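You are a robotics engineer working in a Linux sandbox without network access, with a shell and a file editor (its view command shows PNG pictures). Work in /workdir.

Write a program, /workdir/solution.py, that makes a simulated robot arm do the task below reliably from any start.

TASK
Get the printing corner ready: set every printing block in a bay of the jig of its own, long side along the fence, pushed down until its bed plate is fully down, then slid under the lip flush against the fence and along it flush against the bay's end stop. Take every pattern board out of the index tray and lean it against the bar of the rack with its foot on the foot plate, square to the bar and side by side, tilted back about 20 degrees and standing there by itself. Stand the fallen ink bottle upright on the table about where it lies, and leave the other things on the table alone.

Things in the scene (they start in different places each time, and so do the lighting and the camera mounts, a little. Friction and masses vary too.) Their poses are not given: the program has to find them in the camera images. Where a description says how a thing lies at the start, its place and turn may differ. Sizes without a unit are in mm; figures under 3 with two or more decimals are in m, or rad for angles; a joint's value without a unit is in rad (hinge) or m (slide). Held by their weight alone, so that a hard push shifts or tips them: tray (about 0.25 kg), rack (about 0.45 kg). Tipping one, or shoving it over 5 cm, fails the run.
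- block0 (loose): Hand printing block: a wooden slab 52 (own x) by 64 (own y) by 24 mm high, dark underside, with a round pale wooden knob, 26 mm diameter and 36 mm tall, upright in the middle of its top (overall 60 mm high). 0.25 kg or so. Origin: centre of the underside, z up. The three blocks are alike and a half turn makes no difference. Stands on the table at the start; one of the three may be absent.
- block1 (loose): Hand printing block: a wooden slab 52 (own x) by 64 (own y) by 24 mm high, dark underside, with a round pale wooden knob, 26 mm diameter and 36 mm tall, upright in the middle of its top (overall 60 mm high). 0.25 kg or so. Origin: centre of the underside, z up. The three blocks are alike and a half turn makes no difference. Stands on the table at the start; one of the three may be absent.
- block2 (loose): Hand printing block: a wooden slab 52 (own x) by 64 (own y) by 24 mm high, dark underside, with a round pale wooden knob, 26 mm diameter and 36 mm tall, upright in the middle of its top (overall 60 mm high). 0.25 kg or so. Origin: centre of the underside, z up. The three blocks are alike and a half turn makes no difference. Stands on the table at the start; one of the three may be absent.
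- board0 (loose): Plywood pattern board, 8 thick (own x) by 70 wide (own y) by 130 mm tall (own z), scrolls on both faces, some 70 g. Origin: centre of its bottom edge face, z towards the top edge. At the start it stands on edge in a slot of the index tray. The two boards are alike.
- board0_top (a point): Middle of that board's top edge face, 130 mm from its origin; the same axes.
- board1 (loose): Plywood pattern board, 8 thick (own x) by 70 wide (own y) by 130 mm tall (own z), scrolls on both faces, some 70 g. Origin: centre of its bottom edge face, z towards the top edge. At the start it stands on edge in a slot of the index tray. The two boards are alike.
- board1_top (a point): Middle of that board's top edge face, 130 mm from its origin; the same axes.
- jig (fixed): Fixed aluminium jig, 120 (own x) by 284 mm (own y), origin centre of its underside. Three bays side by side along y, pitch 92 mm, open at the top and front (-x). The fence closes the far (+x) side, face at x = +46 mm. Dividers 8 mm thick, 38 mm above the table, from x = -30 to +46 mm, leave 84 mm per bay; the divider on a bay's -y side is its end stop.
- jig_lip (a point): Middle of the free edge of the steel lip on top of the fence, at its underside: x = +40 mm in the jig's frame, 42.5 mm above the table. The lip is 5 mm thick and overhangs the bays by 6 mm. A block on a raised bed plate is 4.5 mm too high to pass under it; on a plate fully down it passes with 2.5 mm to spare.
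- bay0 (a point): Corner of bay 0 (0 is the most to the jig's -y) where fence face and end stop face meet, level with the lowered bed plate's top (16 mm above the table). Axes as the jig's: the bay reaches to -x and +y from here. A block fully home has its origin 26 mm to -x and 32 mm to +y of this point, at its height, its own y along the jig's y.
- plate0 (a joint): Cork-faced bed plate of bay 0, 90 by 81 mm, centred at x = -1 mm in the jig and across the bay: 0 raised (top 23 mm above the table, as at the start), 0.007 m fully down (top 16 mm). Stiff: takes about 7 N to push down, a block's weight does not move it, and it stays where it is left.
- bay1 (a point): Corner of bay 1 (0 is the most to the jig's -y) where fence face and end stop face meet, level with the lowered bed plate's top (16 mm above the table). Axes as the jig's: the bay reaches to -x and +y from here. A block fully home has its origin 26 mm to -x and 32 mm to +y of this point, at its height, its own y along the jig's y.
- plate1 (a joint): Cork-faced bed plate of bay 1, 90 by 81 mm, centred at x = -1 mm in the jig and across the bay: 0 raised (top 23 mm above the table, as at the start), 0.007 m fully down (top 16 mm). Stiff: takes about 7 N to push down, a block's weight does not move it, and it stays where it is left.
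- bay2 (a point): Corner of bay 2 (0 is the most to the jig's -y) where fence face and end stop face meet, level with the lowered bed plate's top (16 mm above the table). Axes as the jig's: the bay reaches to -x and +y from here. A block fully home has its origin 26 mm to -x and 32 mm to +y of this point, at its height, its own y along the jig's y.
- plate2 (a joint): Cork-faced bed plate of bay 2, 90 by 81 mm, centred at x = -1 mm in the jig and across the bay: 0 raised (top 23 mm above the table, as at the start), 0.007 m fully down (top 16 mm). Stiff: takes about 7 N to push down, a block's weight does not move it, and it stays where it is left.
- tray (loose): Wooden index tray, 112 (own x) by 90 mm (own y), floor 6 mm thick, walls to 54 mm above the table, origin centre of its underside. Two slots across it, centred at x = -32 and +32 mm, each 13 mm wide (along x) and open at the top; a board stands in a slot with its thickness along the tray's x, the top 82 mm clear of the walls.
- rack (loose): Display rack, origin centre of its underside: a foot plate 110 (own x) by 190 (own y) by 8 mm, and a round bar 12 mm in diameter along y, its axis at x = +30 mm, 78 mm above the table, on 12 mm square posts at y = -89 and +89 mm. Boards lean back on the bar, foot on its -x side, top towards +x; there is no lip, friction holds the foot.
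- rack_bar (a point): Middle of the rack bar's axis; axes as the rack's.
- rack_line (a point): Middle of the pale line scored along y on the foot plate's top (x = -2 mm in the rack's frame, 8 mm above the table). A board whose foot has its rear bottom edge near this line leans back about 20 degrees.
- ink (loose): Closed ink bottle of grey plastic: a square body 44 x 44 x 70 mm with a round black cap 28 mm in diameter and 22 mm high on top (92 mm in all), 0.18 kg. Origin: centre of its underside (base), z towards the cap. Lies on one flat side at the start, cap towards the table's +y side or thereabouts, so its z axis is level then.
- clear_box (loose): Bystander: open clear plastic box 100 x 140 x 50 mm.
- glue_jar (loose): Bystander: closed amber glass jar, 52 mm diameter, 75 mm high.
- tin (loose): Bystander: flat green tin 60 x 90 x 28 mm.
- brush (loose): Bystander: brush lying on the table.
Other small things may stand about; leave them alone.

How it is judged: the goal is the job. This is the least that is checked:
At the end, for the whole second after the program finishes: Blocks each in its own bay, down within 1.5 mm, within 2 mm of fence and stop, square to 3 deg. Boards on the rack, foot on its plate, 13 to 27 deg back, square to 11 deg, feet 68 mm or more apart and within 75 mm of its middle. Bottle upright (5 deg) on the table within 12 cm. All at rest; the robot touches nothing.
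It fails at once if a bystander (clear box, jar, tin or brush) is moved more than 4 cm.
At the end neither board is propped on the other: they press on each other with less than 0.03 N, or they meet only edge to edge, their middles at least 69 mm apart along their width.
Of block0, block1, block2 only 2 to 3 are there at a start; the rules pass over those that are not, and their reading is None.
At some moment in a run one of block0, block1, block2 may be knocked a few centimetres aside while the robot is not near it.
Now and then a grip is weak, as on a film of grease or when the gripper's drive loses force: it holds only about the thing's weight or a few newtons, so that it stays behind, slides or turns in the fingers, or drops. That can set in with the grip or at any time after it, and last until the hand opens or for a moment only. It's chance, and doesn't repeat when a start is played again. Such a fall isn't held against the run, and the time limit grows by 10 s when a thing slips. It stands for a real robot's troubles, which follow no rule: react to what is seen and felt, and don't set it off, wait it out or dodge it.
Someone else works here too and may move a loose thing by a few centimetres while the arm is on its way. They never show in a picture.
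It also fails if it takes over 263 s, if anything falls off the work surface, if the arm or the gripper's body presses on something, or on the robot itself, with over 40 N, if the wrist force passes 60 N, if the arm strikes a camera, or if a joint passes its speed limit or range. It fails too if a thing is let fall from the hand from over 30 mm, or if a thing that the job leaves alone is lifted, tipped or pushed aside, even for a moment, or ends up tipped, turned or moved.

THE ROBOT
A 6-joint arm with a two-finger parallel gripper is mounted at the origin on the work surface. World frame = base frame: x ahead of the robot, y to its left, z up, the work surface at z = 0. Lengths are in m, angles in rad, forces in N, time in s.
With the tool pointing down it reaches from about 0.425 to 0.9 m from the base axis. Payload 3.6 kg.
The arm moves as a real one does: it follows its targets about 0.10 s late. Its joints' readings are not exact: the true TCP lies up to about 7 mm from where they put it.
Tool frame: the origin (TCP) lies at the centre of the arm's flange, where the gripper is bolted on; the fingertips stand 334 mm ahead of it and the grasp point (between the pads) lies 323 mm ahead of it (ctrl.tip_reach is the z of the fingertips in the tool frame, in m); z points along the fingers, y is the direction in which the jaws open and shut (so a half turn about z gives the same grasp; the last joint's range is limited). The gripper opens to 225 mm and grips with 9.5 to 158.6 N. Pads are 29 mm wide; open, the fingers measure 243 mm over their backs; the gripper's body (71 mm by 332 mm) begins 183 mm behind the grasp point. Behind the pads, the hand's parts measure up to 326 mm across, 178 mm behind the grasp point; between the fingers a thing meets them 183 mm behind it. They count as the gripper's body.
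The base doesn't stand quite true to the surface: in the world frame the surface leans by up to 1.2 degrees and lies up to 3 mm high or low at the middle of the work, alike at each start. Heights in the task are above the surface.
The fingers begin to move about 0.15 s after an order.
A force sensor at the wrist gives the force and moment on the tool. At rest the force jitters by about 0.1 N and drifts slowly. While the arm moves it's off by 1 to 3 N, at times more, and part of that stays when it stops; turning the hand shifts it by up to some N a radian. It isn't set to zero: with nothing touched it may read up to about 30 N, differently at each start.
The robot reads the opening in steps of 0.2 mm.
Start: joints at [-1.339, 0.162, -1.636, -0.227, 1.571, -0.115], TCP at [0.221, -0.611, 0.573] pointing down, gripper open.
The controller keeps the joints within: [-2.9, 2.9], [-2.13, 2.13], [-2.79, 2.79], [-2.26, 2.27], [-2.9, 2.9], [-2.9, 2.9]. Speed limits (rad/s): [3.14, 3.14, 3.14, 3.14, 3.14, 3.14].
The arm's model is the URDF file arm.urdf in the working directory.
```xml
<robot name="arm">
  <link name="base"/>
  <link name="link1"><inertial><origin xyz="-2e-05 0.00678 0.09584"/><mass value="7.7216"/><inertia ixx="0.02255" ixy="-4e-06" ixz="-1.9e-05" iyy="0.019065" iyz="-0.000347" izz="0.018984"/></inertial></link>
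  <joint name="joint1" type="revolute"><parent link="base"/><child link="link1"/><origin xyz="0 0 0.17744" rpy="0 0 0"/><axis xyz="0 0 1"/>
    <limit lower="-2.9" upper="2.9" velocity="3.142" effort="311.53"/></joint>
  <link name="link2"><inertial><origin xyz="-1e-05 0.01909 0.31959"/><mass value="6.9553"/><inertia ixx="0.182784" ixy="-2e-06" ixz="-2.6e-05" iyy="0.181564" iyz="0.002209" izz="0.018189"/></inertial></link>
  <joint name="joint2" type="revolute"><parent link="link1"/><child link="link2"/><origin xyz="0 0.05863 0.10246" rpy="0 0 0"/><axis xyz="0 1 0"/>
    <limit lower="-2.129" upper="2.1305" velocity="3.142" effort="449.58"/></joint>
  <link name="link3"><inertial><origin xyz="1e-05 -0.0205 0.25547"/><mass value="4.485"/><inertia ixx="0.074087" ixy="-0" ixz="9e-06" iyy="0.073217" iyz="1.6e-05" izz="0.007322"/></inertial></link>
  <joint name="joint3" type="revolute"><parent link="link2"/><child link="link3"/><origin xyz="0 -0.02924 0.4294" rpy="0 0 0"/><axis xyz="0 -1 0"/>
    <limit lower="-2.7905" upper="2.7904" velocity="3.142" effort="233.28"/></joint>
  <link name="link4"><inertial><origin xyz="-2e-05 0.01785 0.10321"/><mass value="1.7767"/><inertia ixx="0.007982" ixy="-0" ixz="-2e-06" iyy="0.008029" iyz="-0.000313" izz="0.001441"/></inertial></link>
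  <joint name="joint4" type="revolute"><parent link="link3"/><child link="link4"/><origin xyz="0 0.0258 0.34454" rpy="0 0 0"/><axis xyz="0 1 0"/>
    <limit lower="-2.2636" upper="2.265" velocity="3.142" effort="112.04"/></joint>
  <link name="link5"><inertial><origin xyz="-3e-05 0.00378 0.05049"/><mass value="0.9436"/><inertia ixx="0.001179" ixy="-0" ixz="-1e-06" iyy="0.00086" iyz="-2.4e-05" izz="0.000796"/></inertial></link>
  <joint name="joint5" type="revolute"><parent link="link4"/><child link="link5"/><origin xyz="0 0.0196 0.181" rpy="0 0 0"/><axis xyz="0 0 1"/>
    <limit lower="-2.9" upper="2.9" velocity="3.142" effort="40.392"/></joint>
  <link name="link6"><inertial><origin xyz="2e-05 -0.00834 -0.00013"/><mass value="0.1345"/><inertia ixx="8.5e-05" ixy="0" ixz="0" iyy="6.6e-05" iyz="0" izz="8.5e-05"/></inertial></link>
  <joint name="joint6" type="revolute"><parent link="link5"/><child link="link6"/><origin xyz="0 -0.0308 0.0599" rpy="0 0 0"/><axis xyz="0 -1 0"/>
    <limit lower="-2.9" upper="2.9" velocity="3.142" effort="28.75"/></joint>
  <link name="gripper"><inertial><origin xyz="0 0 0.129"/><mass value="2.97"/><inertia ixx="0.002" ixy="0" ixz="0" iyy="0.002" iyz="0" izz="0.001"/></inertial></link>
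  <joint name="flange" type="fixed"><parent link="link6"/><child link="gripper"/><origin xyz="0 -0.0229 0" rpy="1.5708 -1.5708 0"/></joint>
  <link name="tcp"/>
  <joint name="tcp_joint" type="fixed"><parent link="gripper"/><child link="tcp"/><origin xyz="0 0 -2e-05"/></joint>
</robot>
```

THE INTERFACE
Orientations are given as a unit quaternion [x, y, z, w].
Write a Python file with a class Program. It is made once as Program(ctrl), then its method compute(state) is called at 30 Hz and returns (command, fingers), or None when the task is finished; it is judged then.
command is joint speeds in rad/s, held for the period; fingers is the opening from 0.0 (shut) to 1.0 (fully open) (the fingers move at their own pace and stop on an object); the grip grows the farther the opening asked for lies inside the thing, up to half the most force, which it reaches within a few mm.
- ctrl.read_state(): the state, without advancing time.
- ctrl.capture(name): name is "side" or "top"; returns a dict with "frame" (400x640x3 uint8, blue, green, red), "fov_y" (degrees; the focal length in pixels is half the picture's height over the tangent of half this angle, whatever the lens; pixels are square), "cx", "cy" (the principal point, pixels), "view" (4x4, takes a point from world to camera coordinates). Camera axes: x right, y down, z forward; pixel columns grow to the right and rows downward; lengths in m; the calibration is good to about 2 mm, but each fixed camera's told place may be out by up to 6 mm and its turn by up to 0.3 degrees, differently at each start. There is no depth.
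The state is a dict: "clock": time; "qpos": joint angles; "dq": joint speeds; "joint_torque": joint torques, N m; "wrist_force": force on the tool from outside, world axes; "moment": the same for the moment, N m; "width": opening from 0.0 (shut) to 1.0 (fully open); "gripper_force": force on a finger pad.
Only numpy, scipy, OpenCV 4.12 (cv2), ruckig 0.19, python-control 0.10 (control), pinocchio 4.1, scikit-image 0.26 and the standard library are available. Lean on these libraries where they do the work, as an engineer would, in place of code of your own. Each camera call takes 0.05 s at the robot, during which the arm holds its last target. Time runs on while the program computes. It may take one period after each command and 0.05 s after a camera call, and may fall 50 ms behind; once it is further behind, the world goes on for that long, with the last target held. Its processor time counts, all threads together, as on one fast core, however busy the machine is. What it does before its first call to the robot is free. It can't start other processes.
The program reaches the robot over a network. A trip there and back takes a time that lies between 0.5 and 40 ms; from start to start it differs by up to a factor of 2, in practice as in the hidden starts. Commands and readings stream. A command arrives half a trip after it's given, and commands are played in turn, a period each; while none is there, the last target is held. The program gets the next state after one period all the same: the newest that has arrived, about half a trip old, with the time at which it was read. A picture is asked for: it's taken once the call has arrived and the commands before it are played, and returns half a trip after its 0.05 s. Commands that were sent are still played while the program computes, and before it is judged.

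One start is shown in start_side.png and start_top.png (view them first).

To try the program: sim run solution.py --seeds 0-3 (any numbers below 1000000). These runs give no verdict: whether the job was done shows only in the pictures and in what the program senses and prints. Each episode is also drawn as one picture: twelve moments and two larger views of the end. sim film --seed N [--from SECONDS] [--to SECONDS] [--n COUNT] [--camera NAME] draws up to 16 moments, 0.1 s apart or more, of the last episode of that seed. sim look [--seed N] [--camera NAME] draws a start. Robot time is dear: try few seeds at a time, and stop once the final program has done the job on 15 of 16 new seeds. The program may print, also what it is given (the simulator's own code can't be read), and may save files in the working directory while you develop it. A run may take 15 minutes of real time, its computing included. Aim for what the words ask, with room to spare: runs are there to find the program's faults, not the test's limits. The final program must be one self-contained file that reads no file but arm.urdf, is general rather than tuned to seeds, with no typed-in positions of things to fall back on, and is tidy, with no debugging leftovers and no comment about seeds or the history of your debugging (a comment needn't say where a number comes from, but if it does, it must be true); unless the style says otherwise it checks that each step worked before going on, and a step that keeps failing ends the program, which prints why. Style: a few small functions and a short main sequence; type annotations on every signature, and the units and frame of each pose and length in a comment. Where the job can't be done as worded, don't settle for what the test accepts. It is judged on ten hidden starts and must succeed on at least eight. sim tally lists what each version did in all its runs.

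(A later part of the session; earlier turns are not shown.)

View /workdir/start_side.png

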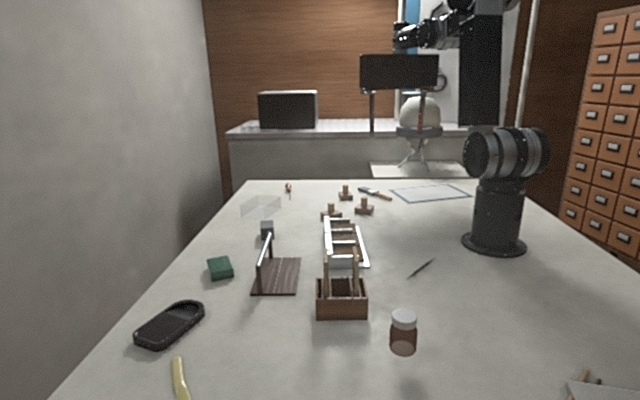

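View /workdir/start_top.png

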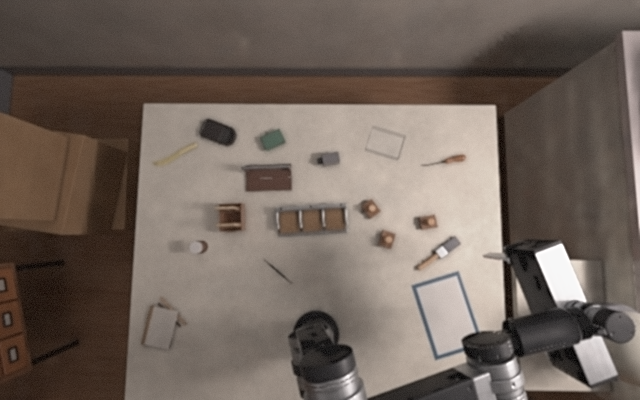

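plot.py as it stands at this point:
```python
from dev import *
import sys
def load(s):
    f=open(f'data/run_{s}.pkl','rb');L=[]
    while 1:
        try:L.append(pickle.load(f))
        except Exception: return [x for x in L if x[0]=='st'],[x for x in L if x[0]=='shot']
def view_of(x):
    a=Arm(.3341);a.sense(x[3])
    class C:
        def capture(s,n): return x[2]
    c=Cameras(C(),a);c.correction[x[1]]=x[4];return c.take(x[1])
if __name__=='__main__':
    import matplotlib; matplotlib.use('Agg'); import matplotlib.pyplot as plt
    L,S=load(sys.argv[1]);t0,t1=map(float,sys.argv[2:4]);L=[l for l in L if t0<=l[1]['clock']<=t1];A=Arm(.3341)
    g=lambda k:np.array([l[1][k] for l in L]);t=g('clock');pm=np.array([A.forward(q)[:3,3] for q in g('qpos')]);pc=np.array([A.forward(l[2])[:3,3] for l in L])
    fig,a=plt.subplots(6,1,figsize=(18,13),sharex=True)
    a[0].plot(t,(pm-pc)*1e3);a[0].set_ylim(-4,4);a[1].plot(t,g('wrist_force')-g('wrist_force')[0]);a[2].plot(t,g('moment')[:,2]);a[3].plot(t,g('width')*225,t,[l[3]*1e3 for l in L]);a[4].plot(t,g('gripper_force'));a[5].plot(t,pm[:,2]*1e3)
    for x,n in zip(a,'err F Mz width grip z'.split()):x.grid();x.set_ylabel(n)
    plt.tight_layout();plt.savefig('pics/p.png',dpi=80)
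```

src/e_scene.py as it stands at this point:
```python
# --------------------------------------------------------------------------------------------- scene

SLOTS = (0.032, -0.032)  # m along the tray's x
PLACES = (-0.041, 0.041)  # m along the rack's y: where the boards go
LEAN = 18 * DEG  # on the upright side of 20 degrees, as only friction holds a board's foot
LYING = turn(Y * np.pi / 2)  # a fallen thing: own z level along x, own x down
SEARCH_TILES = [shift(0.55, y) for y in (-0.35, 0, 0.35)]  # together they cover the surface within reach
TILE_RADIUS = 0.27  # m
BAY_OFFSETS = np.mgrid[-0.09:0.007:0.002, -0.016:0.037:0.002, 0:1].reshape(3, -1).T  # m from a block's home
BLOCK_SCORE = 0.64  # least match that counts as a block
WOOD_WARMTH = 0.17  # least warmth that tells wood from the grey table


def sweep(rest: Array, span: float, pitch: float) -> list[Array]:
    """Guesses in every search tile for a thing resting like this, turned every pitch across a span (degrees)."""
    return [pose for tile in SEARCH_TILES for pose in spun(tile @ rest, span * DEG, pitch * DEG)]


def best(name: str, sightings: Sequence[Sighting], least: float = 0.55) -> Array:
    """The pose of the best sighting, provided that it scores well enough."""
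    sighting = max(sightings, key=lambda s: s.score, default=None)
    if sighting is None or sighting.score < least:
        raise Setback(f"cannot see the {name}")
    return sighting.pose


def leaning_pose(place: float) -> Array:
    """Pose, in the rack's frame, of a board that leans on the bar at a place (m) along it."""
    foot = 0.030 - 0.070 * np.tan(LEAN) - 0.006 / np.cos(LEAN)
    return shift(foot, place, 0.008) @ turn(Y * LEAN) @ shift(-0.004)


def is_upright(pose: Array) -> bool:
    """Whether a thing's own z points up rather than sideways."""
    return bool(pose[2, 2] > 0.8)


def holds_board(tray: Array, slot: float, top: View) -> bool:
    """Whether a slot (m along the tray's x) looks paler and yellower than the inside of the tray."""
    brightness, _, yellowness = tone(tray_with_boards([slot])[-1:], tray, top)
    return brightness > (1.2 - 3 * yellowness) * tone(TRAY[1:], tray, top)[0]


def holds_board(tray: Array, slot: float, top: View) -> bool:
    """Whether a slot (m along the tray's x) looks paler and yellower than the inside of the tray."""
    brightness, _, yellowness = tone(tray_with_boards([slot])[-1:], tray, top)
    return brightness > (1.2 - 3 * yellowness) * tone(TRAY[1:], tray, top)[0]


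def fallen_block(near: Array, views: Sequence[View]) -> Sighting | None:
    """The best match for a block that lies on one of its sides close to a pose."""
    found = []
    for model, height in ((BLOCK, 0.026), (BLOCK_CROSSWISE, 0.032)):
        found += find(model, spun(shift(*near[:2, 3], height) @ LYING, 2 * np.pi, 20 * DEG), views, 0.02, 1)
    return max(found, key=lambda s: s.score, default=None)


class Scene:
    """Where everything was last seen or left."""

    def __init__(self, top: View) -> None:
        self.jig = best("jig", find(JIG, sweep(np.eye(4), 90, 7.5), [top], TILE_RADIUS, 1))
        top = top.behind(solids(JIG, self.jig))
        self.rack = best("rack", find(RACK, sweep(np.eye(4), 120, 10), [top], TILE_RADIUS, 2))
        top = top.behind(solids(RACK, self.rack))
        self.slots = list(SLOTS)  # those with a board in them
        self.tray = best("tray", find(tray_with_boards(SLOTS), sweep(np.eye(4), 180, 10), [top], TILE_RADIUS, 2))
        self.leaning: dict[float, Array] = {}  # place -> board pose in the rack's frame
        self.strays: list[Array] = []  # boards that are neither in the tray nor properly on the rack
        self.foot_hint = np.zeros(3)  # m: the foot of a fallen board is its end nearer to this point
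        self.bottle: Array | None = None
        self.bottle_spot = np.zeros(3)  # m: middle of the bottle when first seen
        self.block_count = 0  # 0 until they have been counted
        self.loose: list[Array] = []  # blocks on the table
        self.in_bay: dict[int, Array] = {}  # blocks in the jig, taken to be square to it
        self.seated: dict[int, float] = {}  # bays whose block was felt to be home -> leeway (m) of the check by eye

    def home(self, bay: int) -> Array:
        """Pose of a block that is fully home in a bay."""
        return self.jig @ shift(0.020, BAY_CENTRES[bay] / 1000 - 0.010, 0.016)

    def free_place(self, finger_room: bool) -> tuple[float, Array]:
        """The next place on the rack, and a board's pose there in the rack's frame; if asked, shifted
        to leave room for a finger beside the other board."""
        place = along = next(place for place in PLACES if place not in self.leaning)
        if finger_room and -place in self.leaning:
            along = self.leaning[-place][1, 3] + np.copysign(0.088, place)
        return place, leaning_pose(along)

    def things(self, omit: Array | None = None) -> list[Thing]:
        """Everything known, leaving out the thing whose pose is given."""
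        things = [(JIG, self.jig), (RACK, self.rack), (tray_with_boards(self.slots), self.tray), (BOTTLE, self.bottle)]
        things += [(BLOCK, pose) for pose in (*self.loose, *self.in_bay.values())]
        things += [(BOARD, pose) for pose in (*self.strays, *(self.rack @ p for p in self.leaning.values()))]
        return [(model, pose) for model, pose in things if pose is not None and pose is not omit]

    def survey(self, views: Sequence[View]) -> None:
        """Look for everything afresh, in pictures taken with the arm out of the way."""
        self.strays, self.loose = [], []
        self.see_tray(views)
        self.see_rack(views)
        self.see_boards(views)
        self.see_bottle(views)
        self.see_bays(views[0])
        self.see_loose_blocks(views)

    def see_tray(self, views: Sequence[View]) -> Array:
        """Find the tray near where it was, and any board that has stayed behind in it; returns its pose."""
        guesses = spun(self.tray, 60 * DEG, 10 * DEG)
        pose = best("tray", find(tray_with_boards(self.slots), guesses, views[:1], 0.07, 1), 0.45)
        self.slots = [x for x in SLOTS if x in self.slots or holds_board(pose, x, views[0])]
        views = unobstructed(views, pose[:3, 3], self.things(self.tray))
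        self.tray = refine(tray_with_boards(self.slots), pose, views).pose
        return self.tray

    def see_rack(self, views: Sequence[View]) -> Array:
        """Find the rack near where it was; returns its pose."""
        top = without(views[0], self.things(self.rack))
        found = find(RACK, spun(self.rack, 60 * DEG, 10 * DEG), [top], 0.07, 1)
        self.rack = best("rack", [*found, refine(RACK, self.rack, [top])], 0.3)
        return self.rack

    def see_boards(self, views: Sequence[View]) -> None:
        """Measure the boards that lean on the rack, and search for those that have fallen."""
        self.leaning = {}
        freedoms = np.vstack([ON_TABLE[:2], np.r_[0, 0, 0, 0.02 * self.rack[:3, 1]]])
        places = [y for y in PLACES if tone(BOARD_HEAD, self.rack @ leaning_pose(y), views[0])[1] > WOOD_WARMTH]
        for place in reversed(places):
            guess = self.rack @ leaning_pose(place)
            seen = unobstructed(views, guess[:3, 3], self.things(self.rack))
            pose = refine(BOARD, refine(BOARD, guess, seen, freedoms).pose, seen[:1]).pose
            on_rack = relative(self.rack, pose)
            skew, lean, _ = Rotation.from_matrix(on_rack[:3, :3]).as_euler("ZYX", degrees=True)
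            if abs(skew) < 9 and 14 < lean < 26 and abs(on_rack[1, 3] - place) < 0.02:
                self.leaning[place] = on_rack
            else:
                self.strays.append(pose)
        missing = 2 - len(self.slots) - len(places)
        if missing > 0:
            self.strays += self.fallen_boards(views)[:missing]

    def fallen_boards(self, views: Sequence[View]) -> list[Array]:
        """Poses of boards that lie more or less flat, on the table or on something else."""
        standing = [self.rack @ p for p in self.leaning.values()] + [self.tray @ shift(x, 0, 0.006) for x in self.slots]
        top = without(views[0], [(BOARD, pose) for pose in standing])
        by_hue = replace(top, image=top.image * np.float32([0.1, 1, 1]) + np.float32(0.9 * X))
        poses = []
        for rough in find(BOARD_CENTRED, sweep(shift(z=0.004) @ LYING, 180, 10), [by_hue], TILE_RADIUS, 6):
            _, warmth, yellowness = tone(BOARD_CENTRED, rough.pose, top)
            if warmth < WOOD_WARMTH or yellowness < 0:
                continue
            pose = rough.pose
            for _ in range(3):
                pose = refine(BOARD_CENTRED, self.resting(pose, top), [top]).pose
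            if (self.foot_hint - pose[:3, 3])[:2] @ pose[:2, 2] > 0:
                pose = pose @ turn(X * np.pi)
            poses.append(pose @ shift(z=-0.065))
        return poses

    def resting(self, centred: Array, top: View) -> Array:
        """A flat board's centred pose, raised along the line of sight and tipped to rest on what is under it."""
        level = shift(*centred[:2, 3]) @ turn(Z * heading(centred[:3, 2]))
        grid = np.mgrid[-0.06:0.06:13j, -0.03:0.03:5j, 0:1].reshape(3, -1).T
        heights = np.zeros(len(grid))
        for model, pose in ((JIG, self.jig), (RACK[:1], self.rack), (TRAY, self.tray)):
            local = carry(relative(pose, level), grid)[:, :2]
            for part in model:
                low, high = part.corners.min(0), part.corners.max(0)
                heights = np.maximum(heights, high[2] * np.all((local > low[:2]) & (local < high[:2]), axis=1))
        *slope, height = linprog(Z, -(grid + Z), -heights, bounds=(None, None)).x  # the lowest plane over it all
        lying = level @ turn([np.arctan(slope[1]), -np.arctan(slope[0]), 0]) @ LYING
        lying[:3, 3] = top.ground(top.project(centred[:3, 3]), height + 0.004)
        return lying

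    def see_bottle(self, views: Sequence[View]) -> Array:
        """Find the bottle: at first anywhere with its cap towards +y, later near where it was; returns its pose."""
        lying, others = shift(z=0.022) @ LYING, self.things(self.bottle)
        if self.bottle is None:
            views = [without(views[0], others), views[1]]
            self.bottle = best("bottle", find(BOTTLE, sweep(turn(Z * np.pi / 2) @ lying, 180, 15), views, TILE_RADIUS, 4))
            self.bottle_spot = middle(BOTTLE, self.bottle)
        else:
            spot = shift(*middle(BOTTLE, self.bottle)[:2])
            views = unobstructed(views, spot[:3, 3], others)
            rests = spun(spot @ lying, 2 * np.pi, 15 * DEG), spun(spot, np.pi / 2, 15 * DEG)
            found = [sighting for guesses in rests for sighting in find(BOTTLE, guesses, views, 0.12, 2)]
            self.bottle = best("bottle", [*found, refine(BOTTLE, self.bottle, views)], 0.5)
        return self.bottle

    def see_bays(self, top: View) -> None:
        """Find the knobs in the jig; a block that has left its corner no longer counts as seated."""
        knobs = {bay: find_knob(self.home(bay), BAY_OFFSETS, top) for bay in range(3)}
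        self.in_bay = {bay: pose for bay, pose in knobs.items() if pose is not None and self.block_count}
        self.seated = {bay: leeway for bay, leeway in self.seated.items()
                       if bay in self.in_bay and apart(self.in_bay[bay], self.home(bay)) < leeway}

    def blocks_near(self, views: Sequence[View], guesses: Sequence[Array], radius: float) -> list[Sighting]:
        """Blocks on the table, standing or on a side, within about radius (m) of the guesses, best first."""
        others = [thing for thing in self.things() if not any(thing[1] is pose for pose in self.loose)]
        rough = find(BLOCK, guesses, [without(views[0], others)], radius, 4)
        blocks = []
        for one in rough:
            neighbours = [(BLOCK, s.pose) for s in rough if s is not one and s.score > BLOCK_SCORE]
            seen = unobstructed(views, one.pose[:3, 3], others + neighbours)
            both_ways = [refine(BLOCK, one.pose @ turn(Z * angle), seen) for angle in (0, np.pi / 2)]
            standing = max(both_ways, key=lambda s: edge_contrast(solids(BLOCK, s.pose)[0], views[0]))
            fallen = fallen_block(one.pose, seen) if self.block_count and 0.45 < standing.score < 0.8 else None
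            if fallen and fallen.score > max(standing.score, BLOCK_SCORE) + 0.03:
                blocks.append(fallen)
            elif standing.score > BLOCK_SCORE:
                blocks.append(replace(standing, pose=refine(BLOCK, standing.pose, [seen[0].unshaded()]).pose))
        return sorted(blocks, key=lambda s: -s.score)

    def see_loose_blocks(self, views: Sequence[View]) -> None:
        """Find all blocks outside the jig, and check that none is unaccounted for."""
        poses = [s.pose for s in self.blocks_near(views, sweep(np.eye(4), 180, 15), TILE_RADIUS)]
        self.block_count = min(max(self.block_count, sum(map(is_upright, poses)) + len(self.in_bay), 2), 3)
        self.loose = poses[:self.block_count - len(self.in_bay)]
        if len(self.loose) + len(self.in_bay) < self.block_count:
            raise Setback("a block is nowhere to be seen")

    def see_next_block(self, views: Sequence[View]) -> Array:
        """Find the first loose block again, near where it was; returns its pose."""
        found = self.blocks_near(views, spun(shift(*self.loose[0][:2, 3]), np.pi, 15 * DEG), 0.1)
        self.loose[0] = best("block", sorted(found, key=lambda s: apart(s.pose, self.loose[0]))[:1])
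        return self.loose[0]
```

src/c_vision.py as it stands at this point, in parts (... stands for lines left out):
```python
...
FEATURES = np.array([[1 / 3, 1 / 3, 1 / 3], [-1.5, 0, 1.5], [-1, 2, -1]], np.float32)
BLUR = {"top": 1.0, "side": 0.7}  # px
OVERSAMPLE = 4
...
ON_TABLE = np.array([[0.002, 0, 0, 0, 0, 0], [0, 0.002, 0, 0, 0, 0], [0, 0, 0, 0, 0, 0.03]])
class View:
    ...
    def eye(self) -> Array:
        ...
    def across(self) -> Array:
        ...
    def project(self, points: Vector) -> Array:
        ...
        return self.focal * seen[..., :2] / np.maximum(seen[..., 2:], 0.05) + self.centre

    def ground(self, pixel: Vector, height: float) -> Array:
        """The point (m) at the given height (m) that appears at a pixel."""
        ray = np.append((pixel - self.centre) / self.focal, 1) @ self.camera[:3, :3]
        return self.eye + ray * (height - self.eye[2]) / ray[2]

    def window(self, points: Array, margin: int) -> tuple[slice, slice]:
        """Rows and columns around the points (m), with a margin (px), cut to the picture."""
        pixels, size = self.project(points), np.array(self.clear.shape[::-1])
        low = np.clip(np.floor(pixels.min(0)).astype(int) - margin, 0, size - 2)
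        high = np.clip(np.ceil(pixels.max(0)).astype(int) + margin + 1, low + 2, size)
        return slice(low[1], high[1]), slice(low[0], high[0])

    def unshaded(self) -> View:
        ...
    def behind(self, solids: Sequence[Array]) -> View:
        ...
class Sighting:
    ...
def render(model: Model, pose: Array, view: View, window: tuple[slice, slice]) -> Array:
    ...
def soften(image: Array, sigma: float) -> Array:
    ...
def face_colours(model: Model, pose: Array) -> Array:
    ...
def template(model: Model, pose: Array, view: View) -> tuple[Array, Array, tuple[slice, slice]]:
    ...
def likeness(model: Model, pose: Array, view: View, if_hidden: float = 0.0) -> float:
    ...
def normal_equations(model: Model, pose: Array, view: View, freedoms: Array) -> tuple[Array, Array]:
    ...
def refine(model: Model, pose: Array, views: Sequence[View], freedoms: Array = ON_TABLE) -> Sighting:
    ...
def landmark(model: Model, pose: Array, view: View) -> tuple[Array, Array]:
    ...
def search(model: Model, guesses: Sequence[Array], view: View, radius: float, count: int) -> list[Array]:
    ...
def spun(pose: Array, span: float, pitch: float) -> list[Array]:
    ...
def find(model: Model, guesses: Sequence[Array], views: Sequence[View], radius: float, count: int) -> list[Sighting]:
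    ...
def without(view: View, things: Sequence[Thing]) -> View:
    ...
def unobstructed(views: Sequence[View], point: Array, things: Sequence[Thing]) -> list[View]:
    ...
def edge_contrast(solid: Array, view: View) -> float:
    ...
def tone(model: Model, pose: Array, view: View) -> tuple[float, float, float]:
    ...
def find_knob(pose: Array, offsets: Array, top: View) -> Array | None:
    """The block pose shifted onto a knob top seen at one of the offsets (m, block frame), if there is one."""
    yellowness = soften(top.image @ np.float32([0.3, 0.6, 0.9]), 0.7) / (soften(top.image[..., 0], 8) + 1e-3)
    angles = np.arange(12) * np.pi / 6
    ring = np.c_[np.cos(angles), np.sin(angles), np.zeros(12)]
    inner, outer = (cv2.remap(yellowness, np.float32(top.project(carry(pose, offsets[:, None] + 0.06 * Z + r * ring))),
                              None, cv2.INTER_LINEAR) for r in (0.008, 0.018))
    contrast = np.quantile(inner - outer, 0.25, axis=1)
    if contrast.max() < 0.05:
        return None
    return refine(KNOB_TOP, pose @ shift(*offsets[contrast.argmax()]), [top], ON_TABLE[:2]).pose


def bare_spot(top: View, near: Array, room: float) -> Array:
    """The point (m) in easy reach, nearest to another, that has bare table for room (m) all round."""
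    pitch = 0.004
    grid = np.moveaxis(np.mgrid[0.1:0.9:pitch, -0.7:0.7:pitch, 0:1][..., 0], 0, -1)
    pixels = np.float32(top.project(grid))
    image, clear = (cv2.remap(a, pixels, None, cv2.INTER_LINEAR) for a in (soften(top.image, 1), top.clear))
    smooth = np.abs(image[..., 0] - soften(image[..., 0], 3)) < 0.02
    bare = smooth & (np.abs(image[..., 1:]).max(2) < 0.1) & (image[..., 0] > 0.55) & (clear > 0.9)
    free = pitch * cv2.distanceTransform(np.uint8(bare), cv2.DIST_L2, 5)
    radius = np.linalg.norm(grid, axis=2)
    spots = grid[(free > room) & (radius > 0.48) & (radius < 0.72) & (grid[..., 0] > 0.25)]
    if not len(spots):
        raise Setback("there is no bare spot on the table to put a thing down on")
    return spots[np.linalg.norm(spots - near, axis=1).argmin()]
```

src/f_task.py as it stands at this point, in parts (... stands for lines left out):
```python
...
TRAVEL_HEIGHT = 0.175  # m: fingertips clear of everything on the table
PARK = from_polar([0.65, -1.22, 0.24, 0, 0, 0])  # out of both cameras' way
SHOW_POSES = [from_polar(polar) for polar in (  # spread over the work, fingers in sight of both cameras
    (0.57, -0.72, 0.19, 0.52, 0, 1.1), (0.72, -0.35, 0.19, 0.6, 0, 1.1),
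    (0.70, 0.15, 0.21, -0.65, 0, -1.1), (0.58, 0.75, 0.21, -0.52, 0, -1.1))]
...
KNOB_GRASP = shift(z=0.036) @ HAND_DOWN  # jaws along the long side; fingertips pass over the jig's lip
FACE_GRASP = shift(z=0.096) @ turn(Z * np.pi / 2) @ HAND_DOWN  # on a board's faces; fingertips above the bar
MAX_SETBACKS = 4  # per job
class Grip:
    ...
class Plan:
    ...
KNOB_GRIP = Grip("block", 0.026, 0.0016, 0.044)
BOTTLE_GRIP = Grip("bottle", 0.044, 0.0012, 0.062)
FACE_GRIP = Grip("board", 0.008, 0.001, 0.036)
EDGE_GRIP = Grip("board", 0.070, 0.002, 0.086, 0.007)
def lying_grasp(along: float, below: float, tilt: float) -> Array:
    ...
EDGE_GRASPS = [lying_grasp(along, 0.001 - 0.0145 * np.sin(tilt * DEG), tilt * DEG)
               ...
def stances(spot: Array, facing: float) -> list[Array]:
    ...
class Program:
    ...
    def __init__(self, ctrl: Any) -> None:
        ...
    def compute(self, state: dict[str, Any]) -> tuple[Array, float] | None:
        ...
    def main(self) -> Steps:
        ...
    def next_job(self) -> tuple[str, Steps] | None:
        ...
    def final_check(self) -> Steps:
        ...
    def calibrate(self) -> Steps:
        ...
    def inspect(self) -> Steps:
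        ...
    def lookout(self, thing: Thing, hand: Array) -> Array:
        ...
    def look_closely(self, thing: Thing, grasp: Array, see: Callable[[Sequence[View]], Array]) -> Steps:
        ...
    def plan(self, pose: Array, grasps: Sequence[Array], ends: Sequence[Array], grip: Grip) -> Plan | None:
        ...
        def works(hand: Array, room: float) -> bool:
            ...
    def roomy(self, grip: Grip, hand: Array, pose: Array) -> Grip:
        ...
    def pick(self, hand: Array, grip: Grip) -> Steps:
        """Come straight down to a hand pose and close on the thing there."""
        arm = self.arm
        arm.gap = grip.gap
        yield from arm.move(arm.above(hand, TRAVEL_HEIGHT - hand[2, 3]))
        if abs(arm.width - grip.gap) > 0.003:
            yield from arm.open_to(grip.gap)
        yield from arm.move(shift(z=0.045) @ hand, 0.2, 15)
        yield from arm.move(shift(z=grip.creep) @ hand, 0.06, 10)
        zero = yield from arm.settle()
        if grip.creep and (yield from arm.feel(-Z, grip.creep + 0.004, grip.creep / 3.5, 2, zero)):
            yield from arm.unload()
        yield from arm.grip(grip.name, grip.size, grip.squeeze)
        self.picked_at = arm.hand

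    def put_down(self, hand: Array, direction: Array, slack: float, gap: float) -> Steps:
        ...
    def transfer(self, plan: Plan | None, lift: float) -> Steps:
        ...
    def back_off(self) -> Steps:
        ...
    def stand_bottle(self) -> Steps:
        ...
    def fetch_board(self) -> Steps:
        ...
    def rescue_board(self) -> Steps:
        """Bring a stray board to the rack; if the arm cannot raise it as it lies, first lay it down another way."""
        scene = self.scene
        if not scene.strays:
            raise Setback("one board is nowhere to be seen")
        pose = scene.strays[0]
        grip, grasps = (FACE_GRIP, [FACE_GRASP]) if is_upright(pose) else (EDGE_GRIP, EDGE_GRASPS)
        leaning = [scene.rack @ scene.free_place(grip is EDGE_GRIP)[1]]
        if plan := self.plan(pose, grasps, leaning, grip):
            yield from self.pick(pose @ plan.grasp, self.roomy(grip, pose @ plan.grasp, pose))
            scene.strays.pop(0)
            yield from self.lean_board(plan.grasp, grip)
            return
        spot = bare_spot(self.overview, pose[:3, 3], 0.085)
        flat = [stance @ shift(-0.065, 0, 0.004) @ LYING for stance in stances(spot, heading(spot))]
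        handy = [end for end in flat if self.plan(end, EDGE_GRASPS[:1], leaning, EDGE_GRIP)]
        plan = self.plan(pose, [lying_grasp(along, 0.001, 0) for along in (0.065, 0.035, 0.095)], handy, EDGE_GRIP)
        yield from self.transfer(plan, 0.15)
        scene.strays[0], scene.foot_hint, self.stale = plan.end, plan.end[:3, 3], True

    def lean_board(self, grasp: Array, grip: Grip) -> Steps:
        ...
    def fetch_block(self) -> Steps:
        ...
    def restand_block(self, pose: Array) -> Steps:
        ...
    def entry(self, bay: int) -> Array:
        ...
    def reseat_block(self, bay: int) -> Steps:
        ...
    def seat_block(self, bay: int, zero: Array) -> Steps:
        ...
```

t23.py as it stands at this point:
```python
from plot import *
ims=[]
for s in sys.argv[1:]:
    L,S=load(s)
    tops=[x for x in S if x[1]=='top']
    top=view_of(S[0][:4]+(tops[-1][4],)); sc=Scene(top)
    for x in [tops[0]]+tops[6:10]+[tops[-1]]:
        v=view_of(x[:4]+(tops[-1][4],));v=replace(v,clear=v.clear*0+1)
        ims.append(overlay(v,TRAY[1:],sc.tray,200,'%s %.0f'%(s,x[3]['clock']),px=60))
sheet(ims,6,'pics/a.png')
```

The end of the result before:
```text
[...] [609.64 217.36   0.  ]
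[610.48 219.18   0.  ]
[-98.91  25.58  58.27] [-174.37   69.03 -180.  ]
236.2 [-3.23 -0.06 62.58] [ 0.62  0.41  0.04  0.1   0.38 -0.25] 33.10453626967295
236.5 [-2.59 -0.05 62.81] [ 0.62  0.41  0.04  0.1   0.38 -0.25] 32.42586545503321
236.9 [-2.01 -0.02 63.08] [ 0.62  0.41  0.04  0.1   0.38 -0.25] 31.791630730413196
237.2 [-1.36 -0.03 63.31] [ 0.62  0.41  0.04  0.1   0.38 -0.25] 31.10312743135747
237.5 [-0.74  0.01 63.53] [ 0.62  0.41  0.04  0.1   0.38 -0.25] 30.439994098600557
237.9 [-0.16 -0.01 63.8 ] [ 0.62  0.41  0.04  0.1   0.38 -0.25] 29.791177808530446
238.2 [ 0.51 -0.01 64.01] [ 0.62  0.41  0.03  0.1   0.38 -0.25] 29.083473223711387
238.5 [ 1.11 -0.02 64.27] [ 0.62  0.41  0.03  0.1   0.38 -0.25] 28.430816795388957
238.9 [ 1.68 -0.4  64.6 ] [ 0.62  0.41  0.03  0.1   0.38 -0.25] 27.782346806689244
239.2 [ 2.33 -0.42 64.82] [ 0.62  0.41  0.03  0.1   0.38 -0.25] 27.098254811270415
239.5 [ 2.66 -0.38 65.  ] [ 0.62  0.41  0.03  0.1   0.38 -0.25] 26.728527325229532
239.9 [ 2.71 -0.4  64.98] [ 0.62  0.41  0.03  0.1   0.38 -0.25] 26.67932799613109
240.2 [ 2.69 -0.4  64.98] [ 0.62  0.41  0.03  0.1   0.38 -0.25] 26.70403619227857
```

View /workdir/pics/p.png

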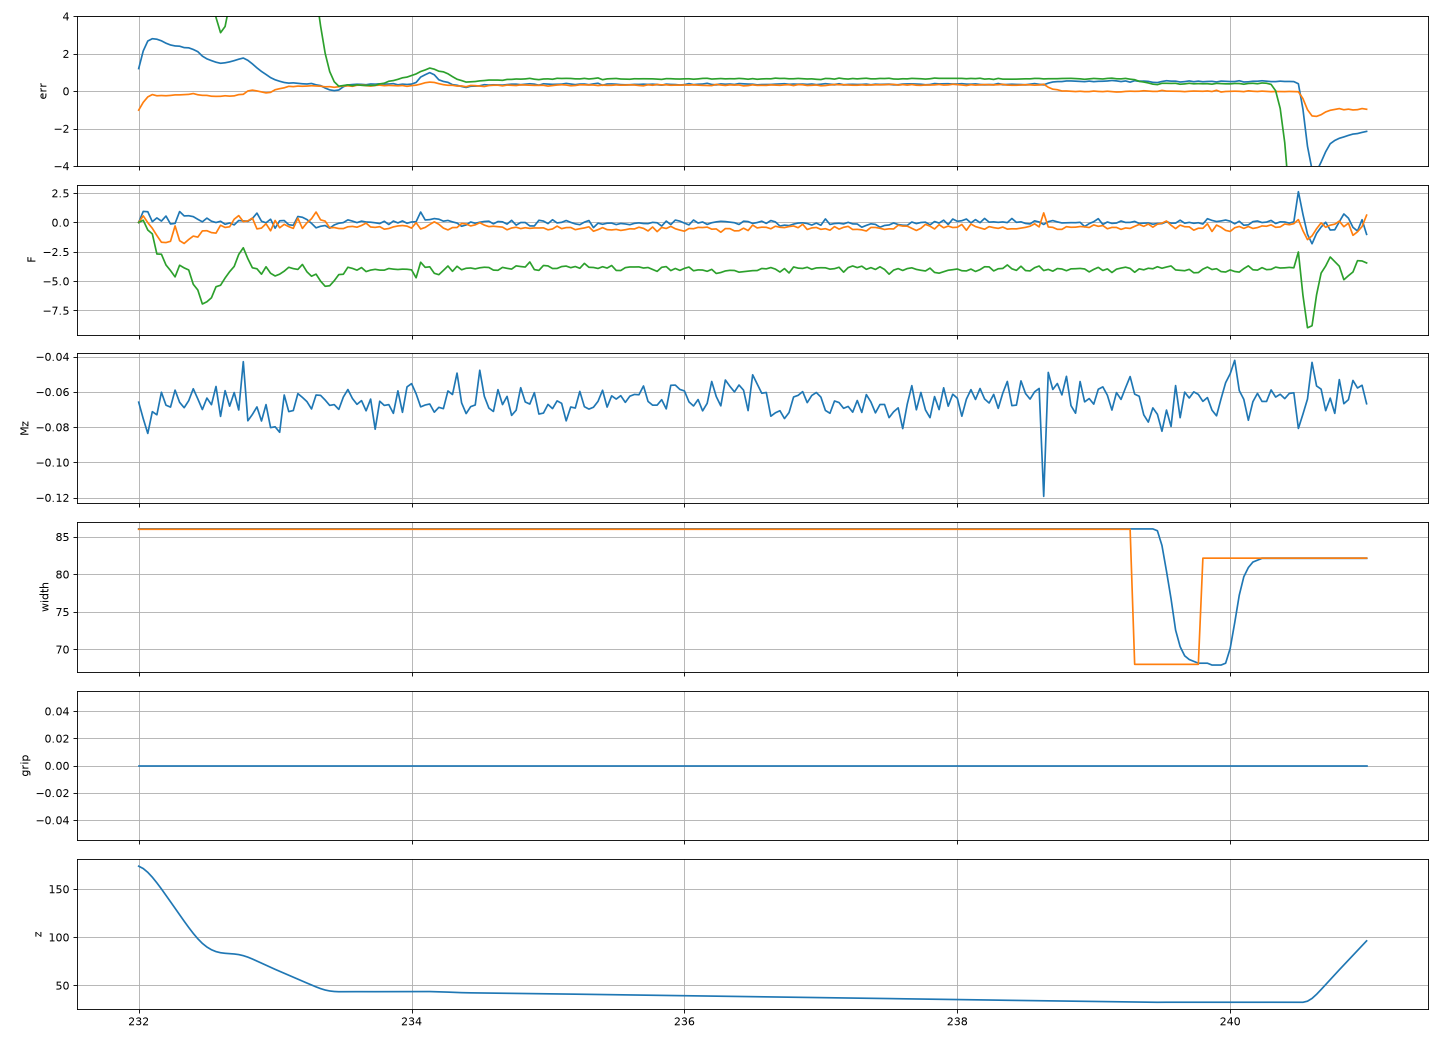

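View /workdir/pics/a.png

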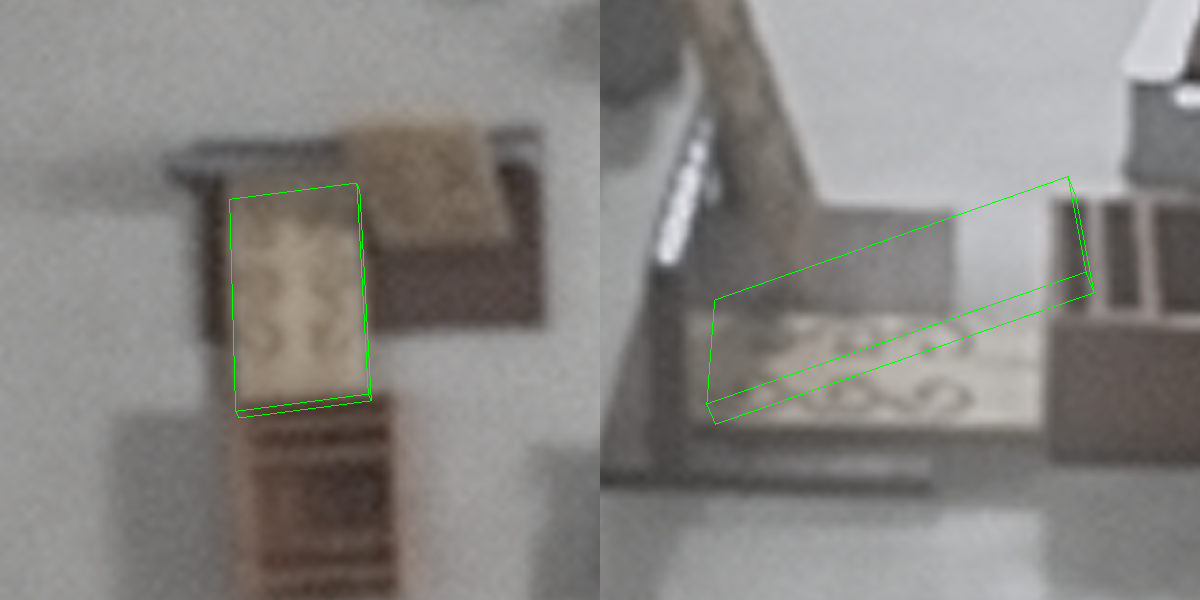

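```bash
cd /workdir && python - <<'E'
p='src/e_scene.py'; s=open(p).read()
a=s.index('    def see_boards'); b=s.index('    def see_bottle')
s=s[:a]+'''    def see_boards(self, views: Sequence[View]) -> None:
        """Measure the boards that lean on the rack, and search for those that have fallen."""
        self.leaning = {}
        forth, tilt = np.r_[0.002 * self.rack[:3, 0], 0, 0, 0], np.r_[0, 0, 0, 0.02 * self.rack[:3, 1]]
        found = {place: along for place in PLACES if (along := along_rack(self.rack, place, views[0])) is not None}
        for place, along in reversed(found.items()):
            pose = self.rack @ leaning_pose(along)
            seen = unobstructed(views, pose[:3, 3], self.things(self.rack))
            pose = refine(BOARD, pose, seen, np.array([forth, tilt])).pose
            pose = refine(BOARD, pose, seen[:1], np.array([forth, ON_TABLE[2]])).pose
            on_rack = relative(self.rack, pose)
            skew, lean, _ = Rotation.from_matrix(on_rack[:3, :3]).as_euler("ZYX", degrees=True)
            other = found.get(-place, -place)
            crowds_other = abs(along - other) < 0.07 and abs(along) < abs(other)
            if abs(skew) < 9 and 14 < lean < 26 and abs(along) < 0.07 and not crowds_other:
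                self.leaning[place] = on_rack
            else:
                self.strays.append(pose)
        missing = 2 - len(self.slots) - len(found)
        if missing > 0:
            self.strays += self.fallen_boards(views)[:missing]

    def fallen_boards(self, views: Sequence[View]) -> list[Array]:
        """Poses of boards that lie more or less flat, on the table or on something else."""
        standing = [self.rack @ p for p in self.leaning.values()] + [self.tray @ shift(x, 0, 0.006) for x in self.slots]
        top = without(views[0], [(BOARD, pose) for pose in standing + self.strays])
        by_hue = replace(top, image=top.image * np.float32([0.1, 1, 1]) + np.float32(0.9 * X))
        poses = []
        for rough in find(BOARD_CENTRED, sweep(shift(z=0.004) @ LYING, 180, 10), [by_hue], TILE_RADIUS, 6):
            _, warmth, yellowness = tone(BOARD_CENTRED, rough.pose, top)
            if warmth < WOOD_WARMTH or yellowness < 0:
                continue
            rests = [self.resting(rough.pose, top, overlap) for overlap in (0.005, 0.025)]
            pose = max(rests, key=lambda rest: likeness(BOARD_CENTRED, rest, views[1]))
            if (self.foot_hint - pose[:3, 3])[:2] @ pose[:2, 2] > 0:
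                pose = pose @ turn(X * np.pi)
            poses.append(pose @ shift(z=-0.065))
        return poses

    def resting(self, centred: Array, top: View, overlap: float) -> Array:
        """Fit a flat board's centred pose, resting on whatever reaches more than overlap (m) under it."""
        grid = np.mgrid[-1:1:13j, -1:1:5j, 0:1].reshape(3, -1).T * (0.065 - overlap, 0.035 - overlap, 0)
        for _ in range(3):
            level = shift(*centred[:2, 3]) @ turn(Z * heading(centred[:3, 2]))
            heights = np.zeros(len(grid))
            for model, pose in ((JIG, self.jig), (RACK[:1], self.rack), (TRAY, self.tray)):
                local = carry(relative(pose, level), grid)[:, :2]
                for part in model:
                    low, high = part.corners.min(0), part.corners.max(0)
                    heights = np.maximum(heights, high[2] * np.all((local > low[:2]) & (local < high[:2]), axis=1))
            *slope, height = linprog(Z, -(grid + Z), -heights, bounds=(None, None)).x  # the lowest plane over it all
            lying = level @ turn([np.arctan(slope[1]), -np.arctan(slope[0]), 0]) @ LYING
            lying[:3, 3] = top.ground(top.project(centred[:3, 3]), height + 0.004)
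            centred = refine(BOARD_CENTRED, lying, [top]).pose
        return centred

'''+s[b:]
s=s.replace('''def fallen_block(''','''def along_rack(rack: Array, place: float, top: View) -> float | None:
    """Where (m along the rack) the board near a place leans, going by its outer edge; None if there is none."""
    board = rack @ leaning_pose(place)
    if tone(BOARD_HEAD, board, top)[1] < WOOD_WARMTH:
        return None
    offsets = np.copysign(np.arange(0, 0.09, 0.001), place)
    lines = [height * Z + np.outer(offsets, Y) for height in (0.095, 0.105, 0.115)]
    hues = top.unshaded().sample(carry(board, lines)).mean(0)[:, 1:]
    hue = np.median(hues[:15], axis=0)
    beyond = np.linalg.norm(hues - hue, axis=1) > 0.5 * np.linalg.norm(hue)
    return place + offsets[beyond.argmax()] - np.copysign(0.035, place)


def fallen_block(''')
open(p,'w').write(s)
p='src/c_vision.py'; s=open(p).read()
s=s.replace('''    def window(self''','''    def sample(self, points: Array) -> Array:
        """The image's values at a grid of points (rows x columns x 3, m)."""
        return cv2.remap(self.image, np.float32(self.project(points)), None, cv2.INTER_LINEAR)

    def window(self''')
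s=s.replace('''    inner, outer = (cv2.remap(yellowness, np.float32(top.project(carry(pose, offsets[:, None] + 0.06 * Z + r * ring))),
                              None, cv2.INTER_LINEAR) for r in (0.008, 0.018))
''','''    inner, outer = (replace(top, image=paleness).sample(carry(pose, offsets[:, None] + 0.06 * Z + radius * ring))
                    for radius in (0.008, 0.018))
''').replace("    yellowness = soften(top.image @","    paleness = soften(top.image @")
s=s.replace('''    pixels = np.float32(top.project(grid))
    image, clear = (cv2.remap(a, pixels, None, cv2.INTER_LINEAR) for a in (soften(top.image, 1), top.clear))
''','''    image, clear = (replace(top, image=layer).sample(grid) for layer in (soften(top.image, 1), top.clear))
''')
open(p,'w').write(s)
p='src/f_task.py'; s=open(p).read()
a=s.index('    def pick('); b=s.index('        zero = yield from arm.settle()\n        if grip.creep')
s=s[:a]+'''    def pick(self, hand: Array, grip: Grip, direction: Array = -Z) -> Steps:
        """Come down to a hand pose, for the last stretch along a unit direction, and close on the thing there."""
        arm, before = self.arm, shift(*-0.045 * direction) @ hand
        arm.gap = grip.gap
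        yield from arm.move(arm.above(before, TRAVEL_HEIGHT - before[2, 3]))
        if abs(arm.width - grip.gap) > 0.003:
            yield from arm.open_to(grip.gap)
        yield from arm.move(before, 0.2, 15)
        yield from arm.move(shift(z=grip.creep) @ hand, 0.06, 10)
'''+s[b:]
s=s.replace('''            yield from self.pick(pose @ plan.grasp, self.roomy(grip, pose @ plan.grasp, pose))
''','''            hand = pose @ plan.grasp
            yield from self.pick(hand, self.roomy(grip, hand, pose), -pose[:3, 2] if is_upright(pose) else -Z)
''')
open(p,'w').write(s)
E
cat > t26.py <<'E'
from plot import *
ims=[]
for s in sys.argv[1:]:
    L,S=load(s);tops=[x for x in S if x[1]=='top']
    sc=Scene(view_of(S[0][:4]+(tops[-1][4],)));sc.slots=[];r0=sc.rack
    sc.leaning={y:leaning_pose(y) for y in PLACES};sc.foot_hint=carry(sc.rack,-.15*X)
    for i in ([len(S)-2] if s!='10a' else [i for i in range(0,len(S),2) if S[i][3]['clock']>128]):
        V=[view_of(S[i]),view_of(S[i+1])];sc.strays=[];sc.see_rack(V);sc.see_boards(V)
        f=lambda p:(str((p[:3,3]*1e3).round(0))+str(Rotation.from_matrix(p[:3,:3]).as_euler('ZYX',True)[:2].round(1)))
        print(s,'rack',f(relative(r0,sc.rack)),[f(p) for p in sc.leaning.values()],'STRAY' if sc.strays else '',[f(relative(sc.rack,p)) for p in sc.strays])
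    if .041 in sc.leaning: ims+=[overlay(v,BOARD,sc.rack@sc.leaning[.041],240,s) for v in V]
sheet(ims,8,'pics/a.png')
E
python t26.py 0 1 3 6 7 11 13 14 20 22 100 101 102 103 104 105 107 10a
```

View /workdir/pics/a.png

```text
0 rack [ 1. -0. -0.][-0.1  0. ] ['[-5. 44.  9.][-3.5 18.6]', '[ -7. -52.   9.][-1.6 20. ]']  []
1 rack [ 1.  1. -0.][-0.3  0. ] ['[-9. 49.  9.][-4.3 21.6]'] STRAY ['[-15. -54.   9.][13.7 24.5]']
3 rack [-0. -0. -0.][-0.  0.] ['[-6. 43.  9.][-6.  20.9]', '[-10. -46.   9.][ 2.1 23.7]']  []
6 rack [-0. -0.  0.][0.2 0. ] ['[-12.  38.   9.][ 0.6 22.6]', '[ -6. -37.   9.][-0.2 20.4]']  []
7 rack [1. 0. 0.][-0.1  0. ] ['[-10.  40.   9.][-4.  21.4]', '[-10. -39.   9.][-0.  21.7]']  []
11 rack [ 4. -0.  0.][-0.2  0. ] ['[-5. 43.  9.][-5.3 19.8]', '[ -7. -43.   9.][-0.1 21.5]']  []
13 rack [-0. -0.  0.][-0.1  0. ] ['[-7. 49.  9.][-6.8 21.4]', '[ -7. -48.   9.][ 7.9 18.7]']  []
14 rack [ 2.  0. -0.][0.2 0. ] ['[-5. 45.  9.][-7.8 20.3]', '[ -6. -44.   9.][ 1.7 19.9]']  []
20 rack [ 1. -0. -0.][-0.2  0. ] ['[-4. 41.  9.][-3.8 18.4]', '[ -6. -55.   9.][ 1.7 20. ]']  []
22 rack [-0. -0. -0.][0.4 0. ] ['[-4. 40.  9.][-0.  18.5]', '[ -4. -39.   9.][-0.6 18.7]']  []
100 rack [ 0. -0. -0.][0. 0.] ['[-6. 36.  9.][-2.7 19.2]', '[ -5. -41.   9.][ 0.2 18.6]']  []
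101 rack [0. 0. 0.][0.1 0. ] ['[-4. 38.  9.][-2.9 18.6]', '[ -6. -44.   9.][-1.7 19.6]']  []
102 rack [ 0. -0.  0.][0.1 0. ] ['[-5. 39.  9.][-2.1 19.6]', '[ -5. -41.   9.][-2.5 19.4]']  []
103 rack [ 3.  0. -0.][-0.1  0. ] ['[-6. 43.  9.][-4.6 19.7]', '[ -9. -55.   9.][ 6.3 22.1]']  []
104 rack [ 0. -0. -0.][0.1 0. ] ['[-3. 42.  9.][-5.4 18.4]', '[ -7. -47.   9.][ 4.  22.9]']  []
105 rack [ 2.  1. -0.][0.3 0. ] ['[-6. 45.  9.][-1.9 19.2]', '[ -7. -53.   9.][-0.9 20. ]']  []
107 rack [-2. -1. -0.][1.1 0. ] ['[-4. 46.  9.][-0.5 17.9]', '[ -2. -40.   9.][ 0.  18.1]']  []
10a rack [ 2. -0. -0.][0.1 0. ] ['[-6. 34.  9.][-3.  19.4]', '[ -7. -50.   9.][-2.4 19.6]']  []
10a rack [ 2. -0. -0.][0.1 0. ] ['[-6. 33.  9.][-1.6 19.3]', '[ -6. -50.   9.][-1.8 19.7]']  []
10a rack [28. -2. -0.][0.3 0. ] [] STRAY ['[-134.  -52.    1.][-2.3 82.4]', '[-118.   29.   58.][-174.6   69. ]']
10a rack [14. -2. -0.][0.5 0. ] [] STRAY ['[-120.  -51.   -0.][-2.6 80.3]', '[-104.   30.   58.][-174.5   69. ]']
10a rack [ 1.  2. -0.][-0.4  0. ] [] STRAY ['[ -81. -215.    4.][-37.4  90. ]', '[-92.  34.  12.][ 1.9 90. ]']
10a rack [ 1.  2. -0.][-0.6  0. ] [] STRAY ['[-166.   20.   58.][ 3.3 90. ]', '[-98.  34.  12.][ 1.9 90. ]']
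10a rack [ 1.  2. -0.][-0.8  0. ] ['[ -4. -41.   9.][-1.8 18.8]'] STRAY ['[-207. -279.   50.][79.4 79.4]']
10a rack [11.  0. -0.][-7.  0.] ['[-10. -40.   9.][ 2.9 19.2]'] STRAY ['[-107.   24.   12.][ 8. 90.]']
<sys>:0: UserWarning: Gimbal lock detected. Setting third angle to zero since it is not possible to uniquely determine all angles.
```

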